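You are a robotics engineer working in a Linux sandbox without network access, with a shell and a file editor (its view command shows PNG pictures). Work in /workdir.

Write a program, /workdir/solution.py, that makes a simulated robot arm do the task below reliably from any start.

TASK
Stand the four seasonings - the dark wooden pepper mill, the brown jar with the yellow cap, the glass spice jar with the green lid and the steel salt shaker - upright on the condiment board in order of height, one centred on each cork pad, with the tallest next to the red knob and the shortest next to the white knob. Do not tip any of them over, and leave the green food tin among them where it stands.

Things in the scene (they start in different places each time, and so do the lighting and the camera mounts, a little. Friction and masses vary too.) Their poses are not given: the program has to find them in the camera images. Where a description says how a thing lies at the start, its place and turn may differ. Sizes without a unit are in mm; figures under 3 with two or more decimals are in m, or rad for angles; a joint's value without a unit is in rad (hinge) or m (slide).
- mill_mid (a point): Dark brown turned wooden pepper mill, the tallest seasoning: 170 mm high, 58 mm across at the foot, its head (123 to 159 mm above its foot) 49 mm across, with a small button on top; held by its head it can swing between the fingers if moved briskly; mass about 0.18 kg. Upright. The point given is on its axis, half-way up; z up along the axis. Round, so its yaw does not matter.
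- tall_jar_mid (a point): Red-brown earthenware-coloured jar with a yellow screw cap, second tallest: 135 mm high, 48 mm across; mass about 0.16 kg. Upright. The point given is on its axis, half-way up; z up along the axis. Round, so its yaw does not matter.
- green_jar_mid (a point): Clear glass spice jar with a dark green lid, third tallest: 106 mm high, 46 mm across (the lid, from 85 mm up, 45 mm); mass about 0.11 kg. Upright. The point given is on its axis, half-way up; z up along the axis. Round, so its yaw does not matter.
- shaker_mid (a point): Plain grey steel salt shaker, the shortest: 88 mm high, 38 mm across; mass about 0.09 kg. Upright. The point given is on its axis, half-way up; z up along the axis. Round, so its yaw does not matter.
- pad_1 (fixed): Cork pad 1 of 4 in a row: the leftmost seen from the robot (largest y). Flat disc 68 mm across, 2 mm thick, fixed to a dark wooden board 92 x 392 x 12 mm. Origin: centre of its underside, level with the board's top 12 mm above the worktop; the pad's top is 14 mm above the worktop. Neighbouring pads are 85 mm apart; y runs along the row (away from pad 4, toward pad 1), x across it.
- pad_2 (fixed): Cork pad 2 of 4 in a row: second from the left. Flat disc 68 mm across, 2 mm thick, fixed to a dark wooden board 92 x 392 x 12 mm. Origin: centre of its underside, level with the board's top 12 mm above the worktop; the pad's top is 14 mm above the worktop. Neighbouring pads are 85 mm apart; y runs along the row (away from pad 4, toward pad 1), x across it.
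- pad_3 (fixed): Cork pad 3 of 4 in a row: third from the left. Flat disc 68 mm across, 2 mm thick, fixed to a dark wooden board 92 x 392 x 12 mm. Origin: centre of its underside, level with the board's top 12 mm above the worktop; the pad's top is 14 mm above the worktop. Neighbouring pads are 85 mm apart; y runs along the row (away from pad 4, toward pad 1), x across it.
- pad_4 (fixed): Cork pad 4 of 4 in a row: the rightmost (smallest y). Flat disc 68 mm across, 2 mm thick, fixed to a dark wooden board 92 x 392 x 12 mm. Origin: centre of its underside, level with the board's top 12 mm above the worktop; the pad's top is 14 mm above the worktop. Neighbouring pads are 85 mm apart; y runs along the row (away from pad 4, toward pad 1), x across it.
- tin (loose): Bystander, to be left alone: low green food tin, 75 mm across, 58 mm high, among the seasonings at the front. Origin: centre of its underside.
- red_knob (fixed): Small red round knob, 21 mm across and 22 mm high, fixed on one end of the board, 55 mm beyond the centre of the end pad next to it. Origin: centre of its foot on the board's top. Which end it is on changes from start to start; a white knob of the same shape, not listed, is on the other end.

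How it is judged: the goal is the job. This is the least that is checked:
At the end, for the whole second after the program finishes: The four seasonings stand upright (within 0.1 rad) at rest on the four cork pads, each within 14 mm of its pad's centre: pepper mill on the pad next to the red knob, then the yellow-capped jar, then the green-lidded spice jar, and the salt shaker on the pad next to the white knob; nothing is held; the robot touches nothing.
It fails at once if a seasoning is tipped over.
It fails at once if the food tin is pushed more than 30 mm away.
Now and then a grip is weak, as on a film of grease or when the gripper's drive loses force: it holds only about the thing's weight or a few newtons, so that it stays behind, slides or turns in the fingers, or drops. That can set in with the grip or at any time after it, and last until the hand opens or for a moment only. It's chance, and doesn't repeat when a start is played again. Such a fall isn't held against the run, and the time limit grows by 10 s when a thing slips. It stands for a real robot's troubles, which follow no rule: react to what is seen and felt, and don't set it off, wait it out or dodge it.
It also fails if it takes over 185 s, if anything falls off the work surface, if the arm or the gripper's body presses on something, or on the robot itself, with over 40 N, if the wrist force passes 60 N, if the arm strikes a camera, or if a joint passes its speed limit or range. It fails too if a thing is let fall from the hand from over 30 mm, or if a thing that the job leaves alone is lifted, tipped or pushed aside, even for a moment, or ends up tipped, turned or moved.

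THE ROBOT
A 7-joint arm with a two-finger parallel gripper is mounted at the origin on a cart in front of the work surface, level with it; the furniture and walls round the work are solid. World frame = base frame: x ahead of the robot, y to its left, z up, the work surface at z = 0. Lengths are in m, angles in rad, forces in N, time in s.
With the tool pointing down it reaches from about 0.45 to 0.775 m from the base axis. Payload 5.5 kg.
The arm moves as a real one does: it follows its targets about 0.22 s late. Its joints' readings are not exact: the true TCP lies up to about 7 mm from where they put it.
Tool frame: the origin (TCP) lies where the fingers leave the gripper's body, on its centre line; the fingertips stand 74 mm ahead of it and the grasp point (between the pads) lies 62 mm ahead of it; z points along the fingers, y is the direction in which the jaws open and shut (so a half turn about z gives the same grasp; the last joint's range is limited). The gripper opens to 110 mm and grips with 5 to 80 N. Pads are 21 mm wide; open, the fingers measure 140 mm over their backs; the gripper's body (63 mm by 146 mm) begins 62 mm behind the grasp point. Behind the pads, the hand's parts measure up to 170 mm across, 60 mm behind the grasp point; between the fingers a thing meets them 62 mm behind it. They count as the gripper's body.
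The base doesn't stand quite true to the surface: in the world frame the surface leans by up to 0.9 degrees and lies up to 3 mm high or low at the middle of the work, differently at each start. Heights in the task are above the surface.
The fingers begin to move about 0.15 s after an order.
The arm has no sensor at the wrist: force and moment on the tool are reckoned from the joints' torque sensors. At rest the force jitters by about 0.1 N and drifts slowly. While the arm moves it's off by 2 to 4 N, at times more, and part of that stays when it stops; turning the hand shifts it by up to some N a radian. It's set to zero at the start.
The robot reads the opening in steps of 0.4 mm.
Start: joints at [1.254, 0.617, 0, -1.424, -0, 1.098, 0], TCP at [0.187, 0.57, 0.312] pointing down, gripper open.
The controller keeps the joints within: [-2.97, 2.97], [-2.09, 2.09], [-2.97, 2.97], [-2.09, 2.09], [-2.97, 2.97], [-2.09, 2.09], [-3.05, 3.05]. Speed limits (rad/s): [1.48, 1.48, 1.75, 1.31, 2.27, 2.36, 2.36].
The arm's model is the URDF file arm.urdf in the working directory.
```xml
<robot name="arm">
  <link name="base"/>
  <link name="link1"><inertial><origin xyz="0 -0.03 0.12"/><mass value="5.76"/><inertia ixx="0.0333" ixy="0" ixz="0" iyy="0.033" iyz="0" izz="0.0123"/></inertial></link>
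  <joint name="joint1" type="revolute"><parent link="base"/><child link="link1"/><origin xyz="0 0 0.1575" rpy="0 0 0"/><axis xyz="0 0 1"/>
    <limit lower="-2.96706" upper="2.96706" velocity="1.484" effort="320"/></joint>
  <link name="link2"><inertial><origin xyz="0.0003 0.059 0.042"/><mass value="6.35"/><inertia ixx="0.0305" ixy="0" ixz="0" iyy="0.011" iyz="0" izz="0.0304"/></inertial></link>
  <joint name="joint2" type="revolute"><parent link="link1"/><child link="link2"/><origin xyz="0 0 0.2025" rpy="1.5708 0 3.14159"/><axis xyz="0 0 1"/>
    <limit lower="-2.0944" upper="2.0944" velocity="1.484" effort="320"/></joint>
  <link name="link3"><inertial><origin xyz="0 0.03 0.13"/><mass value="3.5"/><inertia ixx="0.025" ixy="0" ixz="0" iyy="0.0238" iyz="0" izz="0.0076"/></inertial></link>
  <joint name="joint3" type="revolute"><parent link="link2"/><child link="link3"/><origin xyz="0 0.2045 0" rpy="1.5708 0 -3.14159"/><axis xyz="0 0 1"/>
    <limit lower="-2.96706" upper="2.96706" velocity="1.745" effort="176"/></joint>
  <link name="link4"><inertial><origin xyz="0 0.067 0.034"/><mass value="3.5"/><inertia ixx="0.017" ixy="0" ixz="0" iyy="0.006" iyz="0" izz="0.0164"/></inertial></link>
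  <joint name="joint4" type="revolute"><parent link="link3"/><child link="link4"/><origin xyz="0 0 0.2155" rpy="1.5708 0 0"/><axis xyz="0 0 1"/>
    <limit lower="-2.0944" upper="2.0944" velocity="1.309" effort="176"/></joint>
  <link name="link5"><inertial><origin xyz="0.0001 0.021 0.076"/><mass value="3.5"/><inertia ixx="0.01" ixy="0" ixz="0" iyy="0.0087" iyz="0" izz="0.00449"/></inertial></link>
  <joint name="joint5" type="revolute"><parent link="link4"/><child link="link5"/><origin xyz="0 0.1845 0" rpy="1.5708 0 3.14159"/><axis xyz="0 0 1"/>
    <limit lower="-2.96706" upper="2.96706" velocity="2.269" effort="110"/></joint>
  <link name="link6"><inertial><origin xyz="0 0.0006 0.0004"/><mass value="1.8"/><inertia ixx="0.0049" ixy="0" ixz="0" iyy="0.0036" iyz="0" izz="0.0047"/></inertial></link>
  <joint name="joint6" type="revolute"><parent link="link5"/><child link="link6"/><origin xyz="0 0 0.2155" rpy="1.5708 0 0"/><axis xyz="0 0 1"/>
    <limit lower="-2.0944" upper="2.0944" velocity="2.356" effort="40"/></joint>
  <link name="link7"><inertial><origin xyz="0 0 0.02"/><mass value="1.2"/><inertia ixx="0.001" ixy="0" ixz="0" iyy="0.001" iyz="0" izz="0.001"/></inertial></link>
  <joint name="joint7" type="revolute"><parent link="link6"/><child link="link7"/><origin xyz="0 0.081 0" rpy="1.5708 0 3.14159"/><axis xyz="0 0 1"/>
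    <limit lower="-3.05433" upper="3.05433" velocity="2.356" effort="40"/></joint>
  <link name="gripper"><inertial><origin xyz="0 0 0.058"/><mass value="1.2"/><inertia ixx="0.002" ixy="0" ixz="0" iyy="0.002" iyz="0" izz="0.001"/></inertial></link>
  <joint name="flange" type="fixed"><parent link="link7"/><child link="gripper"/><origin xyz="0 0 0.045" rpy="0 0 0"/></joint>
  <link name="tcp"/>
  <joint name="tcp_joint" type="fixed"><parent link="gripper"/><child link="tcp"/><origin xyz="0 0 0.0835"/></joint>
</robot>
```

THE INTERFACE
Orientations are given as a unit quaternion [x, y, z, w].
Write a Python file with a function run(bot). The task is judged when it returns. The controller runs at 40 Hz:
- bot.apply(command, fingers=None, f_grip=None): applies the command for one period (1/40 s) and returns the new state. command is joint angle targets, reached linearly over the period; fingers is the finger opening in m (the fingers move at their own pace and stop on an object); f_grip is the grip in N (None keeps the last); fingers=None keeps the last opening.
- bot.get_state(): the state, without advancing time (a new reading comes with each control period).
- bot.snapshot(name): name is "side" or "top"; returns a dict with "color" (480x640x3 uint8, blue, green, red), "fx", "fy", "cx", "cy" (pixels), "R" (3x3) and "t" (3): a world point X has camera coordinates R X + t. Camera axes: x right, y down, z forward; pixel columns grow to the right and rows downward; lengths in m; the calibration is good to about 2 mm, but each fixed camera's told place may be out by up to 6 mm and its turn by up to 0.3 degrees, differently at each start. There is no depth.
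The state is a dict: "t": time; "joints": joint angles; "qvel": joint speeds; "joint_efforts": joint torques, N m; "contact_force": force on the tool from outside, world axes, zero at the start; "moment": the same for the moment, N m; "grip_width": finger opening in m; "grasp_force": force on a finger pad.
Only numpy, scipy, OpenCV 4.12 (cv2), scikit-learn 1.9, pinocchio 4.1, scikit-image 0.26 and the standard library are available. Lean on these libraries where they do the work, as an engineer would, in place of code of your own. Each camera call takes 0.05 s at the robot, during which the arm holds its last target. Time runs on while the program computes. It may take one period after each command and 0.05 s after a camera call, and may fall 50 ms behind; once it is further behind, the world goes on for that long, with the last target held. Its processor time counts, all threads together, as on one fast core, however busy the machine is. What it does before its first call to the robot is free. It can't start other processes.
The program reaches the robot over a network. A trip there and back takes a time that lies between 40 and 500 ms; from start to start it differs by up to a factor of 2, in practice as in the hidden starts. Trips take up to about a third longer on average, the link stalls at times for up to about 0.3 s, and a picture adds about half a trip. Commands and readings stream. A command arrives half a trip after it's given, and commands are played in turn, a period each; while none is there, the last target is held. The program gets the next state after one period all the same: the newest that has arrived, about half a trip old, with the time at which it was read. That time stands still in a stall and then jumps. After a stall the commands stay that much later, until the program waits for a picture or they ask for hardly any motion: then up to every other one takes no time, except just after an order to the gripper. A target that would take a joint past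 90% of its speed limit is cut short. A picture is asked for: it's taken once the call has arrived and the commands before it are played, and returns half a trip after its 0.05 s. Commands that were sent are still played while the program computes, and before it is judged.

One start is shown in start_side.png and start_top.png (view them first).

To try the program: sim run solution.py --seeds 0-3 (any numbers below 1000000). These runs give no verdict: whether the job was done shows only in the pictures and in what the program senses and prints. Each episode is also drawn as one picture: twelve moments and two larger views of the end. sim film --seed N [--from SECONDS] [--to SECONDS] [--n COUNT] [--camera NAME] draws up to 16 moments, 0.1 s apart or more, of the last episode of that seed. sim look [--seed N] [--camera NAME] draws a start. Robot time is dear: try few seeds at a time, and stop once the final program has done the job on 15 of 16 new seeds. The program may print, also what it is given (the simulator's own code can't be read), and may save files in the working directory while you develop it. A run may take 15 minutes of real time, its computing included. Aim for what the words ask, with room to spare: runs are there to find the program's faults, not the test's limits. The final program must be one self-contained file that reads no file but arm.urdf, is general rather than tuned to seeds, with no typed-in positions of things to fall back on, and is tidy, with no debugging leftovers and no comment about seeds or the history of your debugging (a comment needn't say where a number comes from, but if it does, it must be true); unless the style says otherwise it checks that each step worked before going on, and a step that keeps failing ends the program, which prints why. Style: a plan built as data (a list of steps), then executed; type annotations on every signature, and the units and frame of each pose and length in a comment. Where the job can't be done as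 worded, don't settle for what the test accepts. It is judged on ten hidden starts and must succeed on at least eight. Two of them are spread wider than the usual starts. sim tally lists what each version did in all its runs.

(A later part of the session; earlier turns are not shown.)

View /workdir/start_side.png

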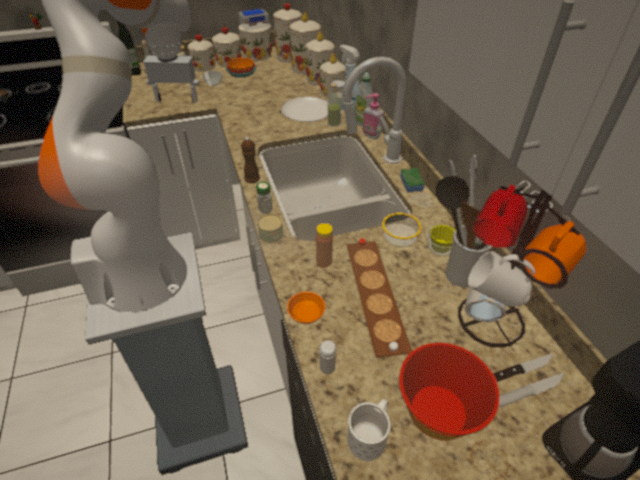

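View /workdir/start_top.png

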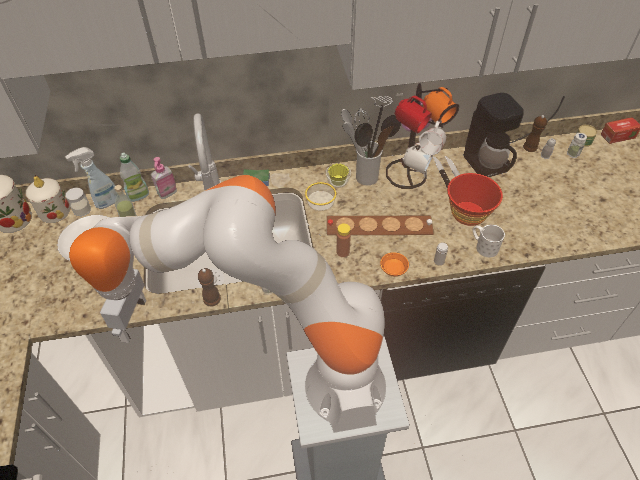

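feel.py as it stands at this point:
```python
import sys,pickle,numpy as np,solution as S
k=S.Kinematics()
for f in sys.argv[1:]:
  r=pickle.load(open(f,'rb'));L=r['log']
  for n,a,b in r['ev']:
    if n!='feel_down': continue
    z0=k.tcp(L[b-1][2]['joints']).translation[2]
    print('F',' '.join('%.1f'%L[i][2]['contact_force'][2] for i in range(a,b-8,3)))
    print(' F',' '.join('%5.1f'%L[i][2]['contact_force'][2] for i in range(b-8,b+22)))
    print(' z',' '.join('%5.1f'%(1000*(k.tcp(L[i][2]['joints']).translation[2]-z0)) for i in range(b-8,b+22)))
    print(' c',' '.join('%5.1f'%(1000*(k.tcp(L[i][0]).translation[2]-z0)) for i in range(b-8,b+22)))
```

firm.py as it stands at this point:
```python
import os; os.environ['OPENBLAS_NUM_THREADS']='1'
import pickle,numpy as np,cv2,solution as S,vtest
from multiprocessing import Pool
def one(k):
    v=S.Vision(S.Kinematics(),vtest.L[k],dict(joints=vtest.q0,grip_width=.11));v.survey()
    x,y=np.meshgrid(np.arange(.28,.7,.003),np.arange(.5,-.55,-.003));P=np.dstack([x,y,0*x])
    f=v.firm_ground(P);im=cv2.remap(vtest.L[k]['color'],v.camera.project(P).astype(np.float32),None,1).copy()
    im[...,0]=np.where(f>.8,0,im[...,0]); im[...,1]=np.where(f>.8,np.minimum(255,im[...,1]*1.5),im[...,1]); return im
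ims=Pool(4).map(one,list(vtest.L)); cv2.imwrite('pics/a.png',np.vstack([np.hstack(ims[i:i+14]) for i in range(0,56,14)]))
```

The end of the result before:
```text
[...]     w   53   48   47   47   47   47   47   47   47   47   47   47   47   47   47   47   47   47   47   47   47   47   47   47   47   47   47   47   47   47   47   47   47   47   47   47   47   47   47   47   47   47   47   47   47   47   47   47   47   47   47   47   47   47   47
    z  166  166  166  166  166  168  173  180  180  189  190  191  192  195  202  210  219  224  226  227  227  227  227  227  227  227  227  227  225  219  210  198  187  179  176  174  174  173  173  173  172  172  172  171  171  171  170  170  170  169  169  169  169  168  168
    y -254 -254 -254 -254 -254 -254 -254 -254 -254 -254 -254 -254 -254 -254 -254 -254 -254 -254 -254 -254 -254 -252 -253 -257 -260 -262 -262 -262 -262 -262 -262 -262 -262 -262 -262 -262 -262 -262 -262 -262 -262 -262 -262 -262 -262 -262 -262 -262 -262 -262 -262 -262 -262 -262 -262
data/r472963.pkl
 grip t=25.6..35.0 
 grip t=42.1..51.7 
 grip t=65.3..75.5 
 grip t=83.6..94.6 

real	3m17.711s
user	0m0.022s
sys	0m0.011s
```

```bash
cd /workdir; sed -n '/^seed 9: /,/^seed 10: /p' log2.txt | tail -32; cat > inhand.py <<'E'
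import sys,pickle,numpy as np,cv2,solution as S,pinocchio as pin
ims=[]
for f in sys.argv[1:]:
    r=pickle.load(open(f,'rb'));sh=r['shots'];k=S.Kinematics(); row=[]
    for o in sh:
        s=o['s']
        if s['grasp_force']<20: continue
        T=k.tcp(s['joints']); 
        if T.translation[1]<.1 and 'all' not in f: continue
        for c in ('side','top'):
            d=o[c];cam=S.Camera(np.array([d['fx'],d['fy']]),np.array([d['cx'],d['cy']]),d['R'],d['t']);u=cam.project(T.translation-[0,0,.04])
            row.append(cv2.warpAffine(d['color'],np.array([[5,0,150-5*u[0]],[0,5,200-5*u[1]]]),(300,400),flags=cv2.INTER_CUBIC))
    ims.append(np.hstack(row[:4]))
r=pickle.load(open('data/r489081.pkl','rb'));ims.append(np.hstack([cv2.resize(o['side']['color'][190:310,320:410],(300,400),interpolation=cv2.INTER_CUBIC) for o in r['shots'][-8:-4]]))
cv2.imwrite('pics/a.png',np.vstack(ims))
E
python inhand.py data/r478894.pkl data/r497068.pkl
```

View /workdir/pics/a.png

```text
     61.9 +6.9 pick green-lidded jar
     73.9 +0.1 slide -0.0020
     68.8 +5.1 carry green-lidded jar
     74.8 +2.1 feel_down above lowest 0.0092
     79.5 +0.1 measure green 0.89 [ 0.5644 -0.1721  0.016 ]
    green-lidded jar: 5.6 mm from its pad's centre
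     74.0 +5.7 place green-lidded jar
     82.4 +0.1 measure yello 0.88 [0.3969 0.4554 0.0016]
     84.3 +1.2 grip 0.0472 39.8N
     86.7 +0.1 slide 0.0000
     79.7 +7.1 pick yellow-capped jar
    at 93 s, carry yellow-capped jar: the yellow-capped jar is not seen in the hand
     93.9 +2.6 feel_down above lowest 0.0093
     98.9 +0.1 measure yello 0.93 [ 0.5752 -0.2531  0.0156]
    100.8 +1.2 grip 0.0472 40.0N
    103.2 +0.1 slide -0.0006
     98.1 +5.2 pick yellow-capped jar
    104.7 +0.1 slide 0.0037
    106.0 +0.1 slide 0.0017
    103.3 +2.9 carry yellow-capped jar
    107.0 +2.8 feel_down above lowest 0.0093
    112.2 +0.1 measure yello 0.94 [ 0.5742 -0.2621  0.0153]
    yellow-capped jar: 0.9 mm from its pad's centre
    106.2 +6.1 place yellow-capped jar
    116.0 +0.1 measure peppe 0.93 [ 0.583  -0.3488  0.0155]
    116.1 +0.1 measure yello 0.94 [ 0.5742 -0.2622  0.0153]
    116.2 +0.1 measure green 0.90 [ 0.5639 -0.1726  0.0151]
    116.2 +0.1 measure salt  0.91 [ 0.5566 -0.0922  0.0149]
    Done: the four seasonings are seen standing on their pads.
    misfit [-0.1, -1.1, 0.6, 0.7, -0.2, -0.1, -0.1, 0.6, 0.3, -0.3, 0.1, 0.2, -0.0, 0.3, -0.5, -0.4, -0.1, -0.0, 0.4, 0.4, -0.5, 0.8, 0.3, 0.0, 0.2, 0.4, 0.6, 0.1, 0.6, 0.7, -0.3, 0.1, -1.3, -0.9, -0.1, -0.5, 0.2, -0.6, 0.2, -0.6, 0.2, -0.9, -5.6, 1.4, -1.3, 1.2, 1.6]
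    data/r489081.pkl
seed 10: ran (102.94 s, 6.31 s of it while the program computed)
```

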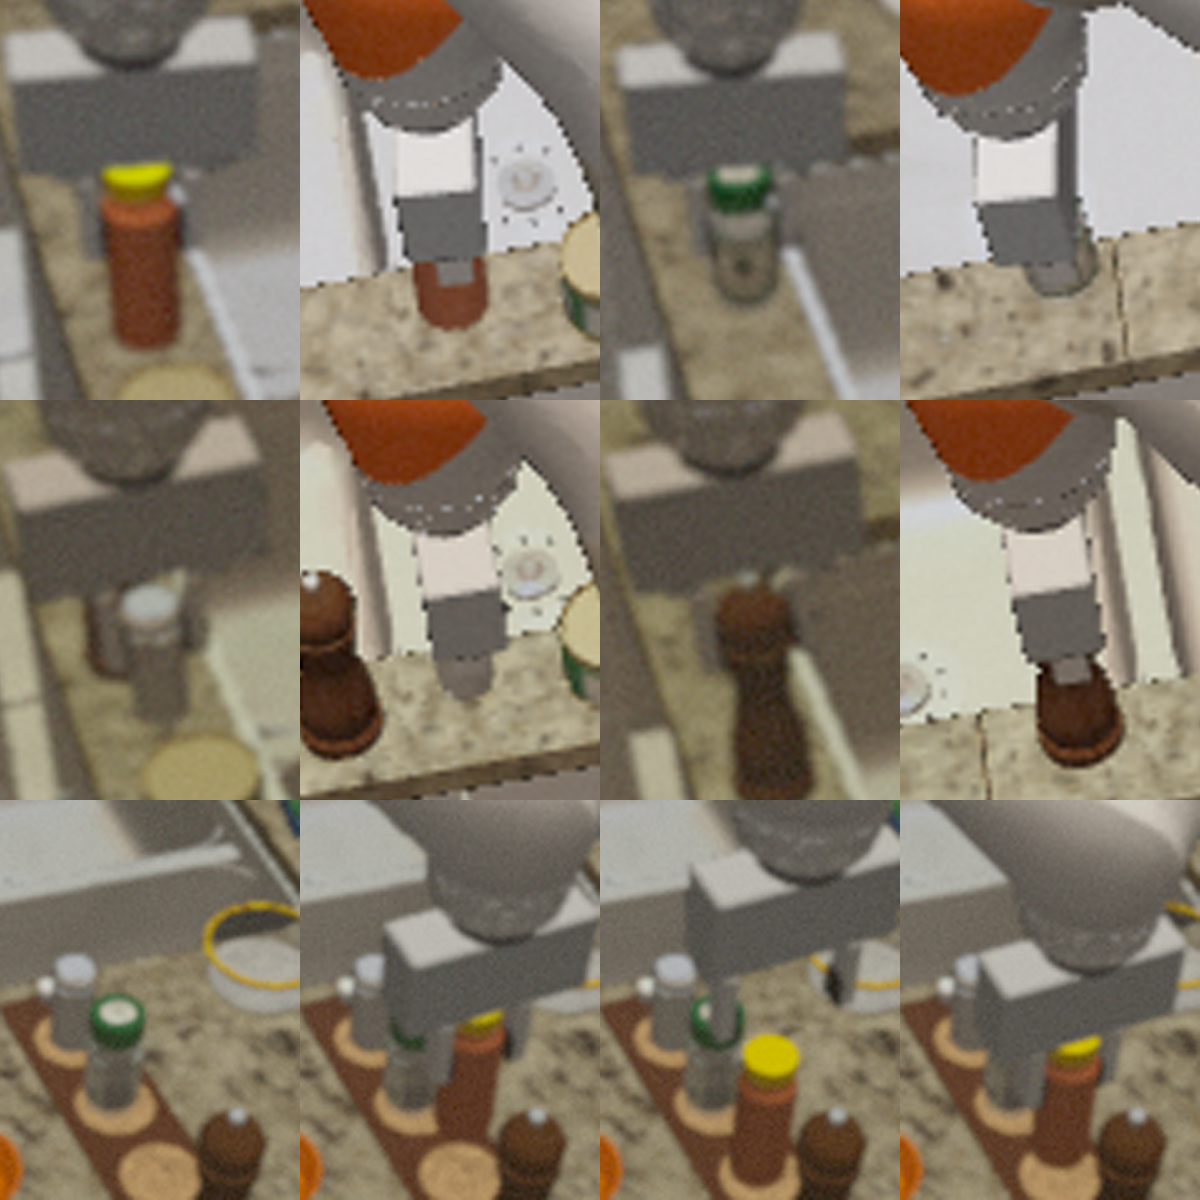

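```bash
cd /workdir; sed -n '/^seed 9: /,/^seed 10: /p' log2.txt | head -32; python feel.py data/r489081.pkl | cut -c1-700 | grep -v "^ c"; python - <<'E'
import pickle,numpy as np,solution as S
r=pickle.load(open('data/r489081.pkl','rb'));k=S.Kinematics()
for q,h in r['touch']: p=k.tcp(q).translation; print(p.round(4),round(p[2]-h,4))
for n,a,b in r['ev']:
    if n in('grip','feel_down'): print(n,k.tcp(r['log'][b-1][2]['joints']).translation.round(4))
E
```

```text
seed 9: ran (117.84 s, 6.67 s of it while the program computed)
  peaks (forces smoothed over 0.04 s; joint_speed as a share of its limit): {'wrist_N': 22.16, 'joint_speed': 0.6}
  printed:
      2.3 +0.1 measure yello 0.90 [0.3891 0.4582 0.    ]
      2.4 +0.1 measure peppe 0.93 [ 0.4662 -0.3557 -0.    ]
      2.5 +0.1 measure green 0.90 [0.3865 0.2801 0.    ]
      2.6 +0.1 measure food  0.87 [0.3862 0.0651 0.    ]
      2.7 +0.1 measure salt  0.70 [ 0.438  -0.0256  0.    ]
      6.1 +0.1 measure yello 0.90 [0.3963 0.4588 0.    ]
      7.1 +7.0 feel_down above lowest 0.0225
      3.0 +12.0 sound yellow-capped jar
     16.9 +0.1 measure green 0.89 [0.3933 0.2765 0.0006]
     18.1 +2.9 feel_down above lowest 0.0061
     15.0 +7.2 sound green-lidded jar
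     25.1 +0.1 measure peppe 0.93 [ 4.724e-01 -3.575e-01 -3.000e-04]
     26.8 +1.1 grip 0.0476 39.9N
     29.1 +0.1 slide 0.0019
     22.2 +7.1 pick pepper mill
     31.9 +0.1 slide 0.0011
     29.2 +2.7 carry pepper mill
     32.6 +5.7 feel_down above lowest 0.0131
     40.5 +0.1 measure peppe 0.93 [ 0.5842 -0.3471  0.0126]
    pepper mill: 2.0 mm from its pad's centre
     32.0 +8.7 place pepper mill
     43.1 +0.0 measure salt  0.69 [ 0.4453 -0.0273 -0.0007]
     44.4 +1.4 feel_down above lowest 0.0077
     40.7 +6.4 sound salt shaker
     47.9 +0.1 measure salt  0.69 [ 0.4455 -0.0283  0.0018]
     49.9 +1.2 grip 0.0376 40.0N
     52.3 +0.1 slide 0.0000
     47.0 +5.4 pick salt shaker
     55.2 +0.1 slide 0.0005
F -2.1 -0.3 -2.0 -0.4 -0.5 -0.5 -0.0 -0.0 0.2 0.1 -0.2 -0.1 -0.6 -0.7 -0.2 -0.2 -0.8 -0.6 -0.9 -0.9 -0.4 -0.8 -0.4 -0.4 -0.6 -1.0 -0.5 -0.1 0.6 0.2 -0.2 0.0 -0.1 0.0 0.5 0.5 1.0 1.0 0.2 -0.2 -0.0 0.2 0.1 -0.2 -0.2 -0.2 -0.3 -0.3 -0.1 0.0 0.2 0.4 0.1 -0.0 0.2 0.4 0.6 0.7 0.6 0.6 0.5 0.2 0.0 -0.5 -0.4 -0.3 -0.6 -0.4 -0.4 -0.2 0.3 0.1 0.3 0.2 0.7 0.5 0.6 0.7 0.9 0.6 0.7 0.4 -0.3 -0.0 0.1 -0.2 -0.7 -0.5 -1.0 -0.8 -1.1
 F  -1.1  -1.1  -1.1  -0.8  -1.0   0.7   4.4   5.2   6.6   9.9  10.6   9.2   7.1   5.1   1.3  -2.0  -2.4  -2.9  -2.6  -3.0  -2.6  -2.6  -3.7  -2.8  -3.3  -2.7  -3.2  -2.8  -4.1  -2.9
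 z   0.3   0.3   0.3   0.2   0.1   0.0  -0.0   0.0  -0.0  -0.0  -0.1  -0.0  -0.0   0.0   0.1   0.2   0.3   0.7   0.9   1.4   2.3   3.1   4.1   5.2   6.0   7.4   9.5  10.6  12.5  14.5
F -0.4 0.3 -0.1 -1.3 -0.6 -1.2 -0.5 -1.2 -0.8 -0.5 -0.3 -0.2 -0.1 -0.2 -0.1 -0.8 -0.6 -0.9 -0.2 -0.4 0.2 0.1 0.0 -0.1 -0.3 -0.6 -0.2 -0.9 -0.8 -0.5 -0.6 -0.2 -0.3 0.2 0.1 -0.0 0.4
 F   0.5   0.7   0.7   0.7   0.7   0.7  13.7  16.3  17.4  19.4  21.1  22.8  23.4  20.9  17.2  14.0   3.5  -0.1  -0.7  -0.8  -0.3  -0.9  -1.1  -1.9  -2.1  -2.6  -3.5  -4.2  -4.2  -3.7
 z   0.3   0.3   0.3   0.3   0.3   0.3   0.0   0.0  -0.0  -0.0  -0.0  -0.0  -0.0  -0.0   0.0   0.0   0.1   0.1   0.3   0.6   1.0   1.3   2.1   3.2   4.1   5.3   6.5   7.9   9.5  11.3
F -2.5 -1.7 -2.3 -2.5 -3.7 -2.6 -2.1 -2.3 -2.9 -3.2 -3.6 -3.7 -3.3 -2.9 -2.7 -2.6 -2.7 -2.6 -2.5 -2.7 -3.0 -3.2 -3.4 -3.4 -3.3 -3.6 -3.9 -3.4 -3.7 -3.8 -4.3 -4.1 -4.1 -3.9 -4.0 -4.0 -4.1 -4.3 -3.7 -4.0 -3.6 -3.8 -3.4 -3.5 -3.6 -4.0 -3.7 -3.4 -3.8 -3.3 -2.6 -2.5 -2.5 -2.5 -2.9 -2.8 -2.6 -2.7 -2.7 -2.4 -2.0 -1.8 -1.8 -2.0 -1.8 -2.0 -2.1 -2.5 -2.6 -2.8 -2.9 -2.7 -2.4
 F  -2.4  -2.5  -2.6  -2.4  -2.2   0.4   1.8   2.6   4.0   5.1   7.0   7.3   6.7   5.5   5.0   4.5   3.7  -0.3  -0.7  -0.6  -0.6  -0.7  -0.6  -0.7  -0.7  -0.6  -0.6  -0.7  -0.7  -0.8
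 z   0.4   0.3   0.3   0.2   0.1   0.0  -0.0   0.0  -0.0  -0.0  -0.1  -0.1  -0.1  -0.1  -0.0  -0.0  -0.0  -0.0  -0.1  -0.1  -0.1  -0.1  -0.1  -0.1  -0.1  -0.1  -0.0  -0.1  -0.0  -0.0
F -1.0 -0.5 -0.6 -0.8 -1.1 -0.5 0.0 0.4 0.3 0.5 0.5 1.0 1.1 0.6 0.9 0.8
 F   1.0   1.1   1.1   1.0   0.9   2.1   9.4  13.3  15.6  19.2  22.9  23.9  21.2  16.8  10.9   2.9   0.5   0.1  -0.7  -0.8  -1.2  -0.7  -1.5  -2.0  -2.9  -3.0  -2.1  -3.1  -2.9  -2.4
 z   0.4   0.4   0.3   0.2   0.2   0.1   0.0   0.0  -0.0  -0.0  -0.1  -0.1  -0.0  -0.0   0.0   0.1   0.2   0.5   1.0   1.3   2.1   2.9   3.8   4.9   6.1   7.0   8.0  10.7  11.9  14.5
F -2.1 -1.7 -1.8 -1.8 -2.4 -2.1 -2.0 -2.1 -1.9 -2.1 -1.9 -2.0 -1.4 -1.1 -0.9 -0.7 -0.5 -0.4 -0.1 -0.6 -0.6 -0.6 -0.4 -0.3 -0.2 -0.3 -0.4 -0.6 -0.7 -0.5 -0.5 -0.2 -0.4 -0.1 0.2 -0.4 -0.5
 F  -1.0  -1.0  -0.9  -0.9  -0.7   2.6   4.3   6.7   9.1  11.3  13.6  14.0  12.2  11.2   9.7   8.9   7.1  -0.5  -0.3  -0.3  -0.2  -0.2  -0.2  -0.3  -0.3  -0.3  -0.3  -0.5  -0.2  -0.4
 z   0.5   0.4   0.3   0.2   0.1   0.1   0.0   0.0  -0.0  -0.0  -0.1  -0.1  -0.0  -0.0  -0.0  -0.0   0.0  -0.0  -0.1  -0.1  -0.1  -0.1  -0.1  -0.0  -0.0  -0.0  -0.0  -0.0   0.0   0.0
F -1.8 -1.3 -1.4 -1.6 -1.9 -1.5 -1.3 -1.2 -1.2 -1.1 -1.1 -1.0 -0.7 -0.7 -1.0 -0.4 -0.5 -0.6 -0.8 -0.8 -0.1 -0.8 -0.7 -0.7 -1.0 -1.3
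 F  -1.0  -0.7  -0.5  -0.6   0.2   1.0   5.0   7.0   8.3  10.4  13.2  12.8  12.2  10.4   9.4   8.6   8.0   0.7   0.9   0.7   0.9   0.8   1.0   0.9   0.9   1.1   0.9   1.0   0.8   0.9
 z   0.4   0.3   0.3   0.2   0.1   0.1   0.0   0.0  -0.0  -0.0  -0.1  -0.1  -0.1  -0.1  -0.0  -0.0  -0.0  -0.0  -0.0  -0.1  -0.1  -0.1  -0.1  -0.0  -0.0  -0.0  -0.0  -0.0  -0.0   0.0
F -3.5 -3.5 -2.3 -2.6 -2.1 -1.2 -1.2 -1.4 -1.2 -1.4 -1.2 -0.9 -1.2 -1.6 -1.9 -1.9 -2.0 -2.6 -2.5 -2.4 -2.0 -1.7 -1.7 -1.6 -0.8 -1.1 -1.5 -1.4 -0.9 -0.7 -0.4 -0.2
 F  -0.8  -1.1  -1.3  -0.5   1.8   2.6   4.6   6.1   7.0   9.2  10.2  10.1   9.0   8.4   7.5   6.7   6.1   0.6   0.4   0.4   0.4   0.5   0.4   0.4   0.3   0.3   0.3   0.4   0.4   0.4
 z   0.4   0.3   0.3   0.2   0.1   0.1   0.0   0.0  -0.0  -0.0  -0.1  -0.1  -0.0  -0.0  -0.0  -0.0  -0.0  -0.0  -0.0  -0.0  -0.1  -0.0  -0.0  -0.0  -0.0  -0.0  -0.0   0.0   0.0   0.0
F -3.6 -3.6 -2.8 -1.2 -1.3 -1.8 -1.6 -1.7 -2.0 -1.8 -1.7 -1.6 -1.7 -1.3 -1.3 -1.7 -2.1 -2.3 -2.3 -1.9 -1.6 -1.9 -2.4 -2.3 -2.1 -2.2 -2.2 -2.2 -2.3 -2.1 -2.2 -2.2 -2.2 -2.1 -1.9
 F  -2.1  -2.1  -2.0  -1.8  -1.6   1.4   3.9   5.7   7.1   9.4  10.7  11.3  10.5   9.2   8.6   7.6   6.5   0.8   0.3   0.3   0.3   0.3   0.5   0.4   0.4   0.4   0.5   0.5   0.6   0.4
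 z   0.4   0.3   0.2   0.2   0.1   0.1   0.0   0.0  -0.0  -0.0  -0.1  -0.1  -0.0  -0.0  -0.0  -0.0   0.0  -0.0  -0.1  -0.1  -0.1  -0.1  -0.1  -0.1  -0.0  -0.1  -0.0  -0.0  -0.0  -0.0
[0.3972 0.4585 0.2117] 0.0027
[0.3945 0.2769 0.182 ] 0.002
[ 0.5846 -0.3465  0.2   ] 0.001
[ 0.4465 -0.0277  0.1659] 0.0039
[ 0.5584 -0.0923  0.1384] 0.0024
[ 0.5672 -0.1772  0.1403] 0.0043
[ 0.5762 -0.2623  0.1679] 0.0049
feel_down [0.3972 0.4585 0.2117]
feel_down [0.3945 0.277  0.182 ]
grip [ 0.473  -0.3582  0.1865]
feel_down [ 0.5846 -0.3466  0.2   ]
feel_down [ 0.4465 -0.0277  0.1659]
grip [ 0.4462 -0.0286  0.1243]
feel_down [ 0.5584 -0.0923  0.1384]
grip [0.3947 0.2764 0.1247]
feel_down [ 0.5672 -0.1772  0.1403]
grip [0.3975 0.4557 0.1517]
feel_down [ 0.5761 -0.2622  0.1677]
grip [ 0.5757 -0.2537  0.166 ]
feel_down [ 0.5762 -0.2623  0.1679]
```

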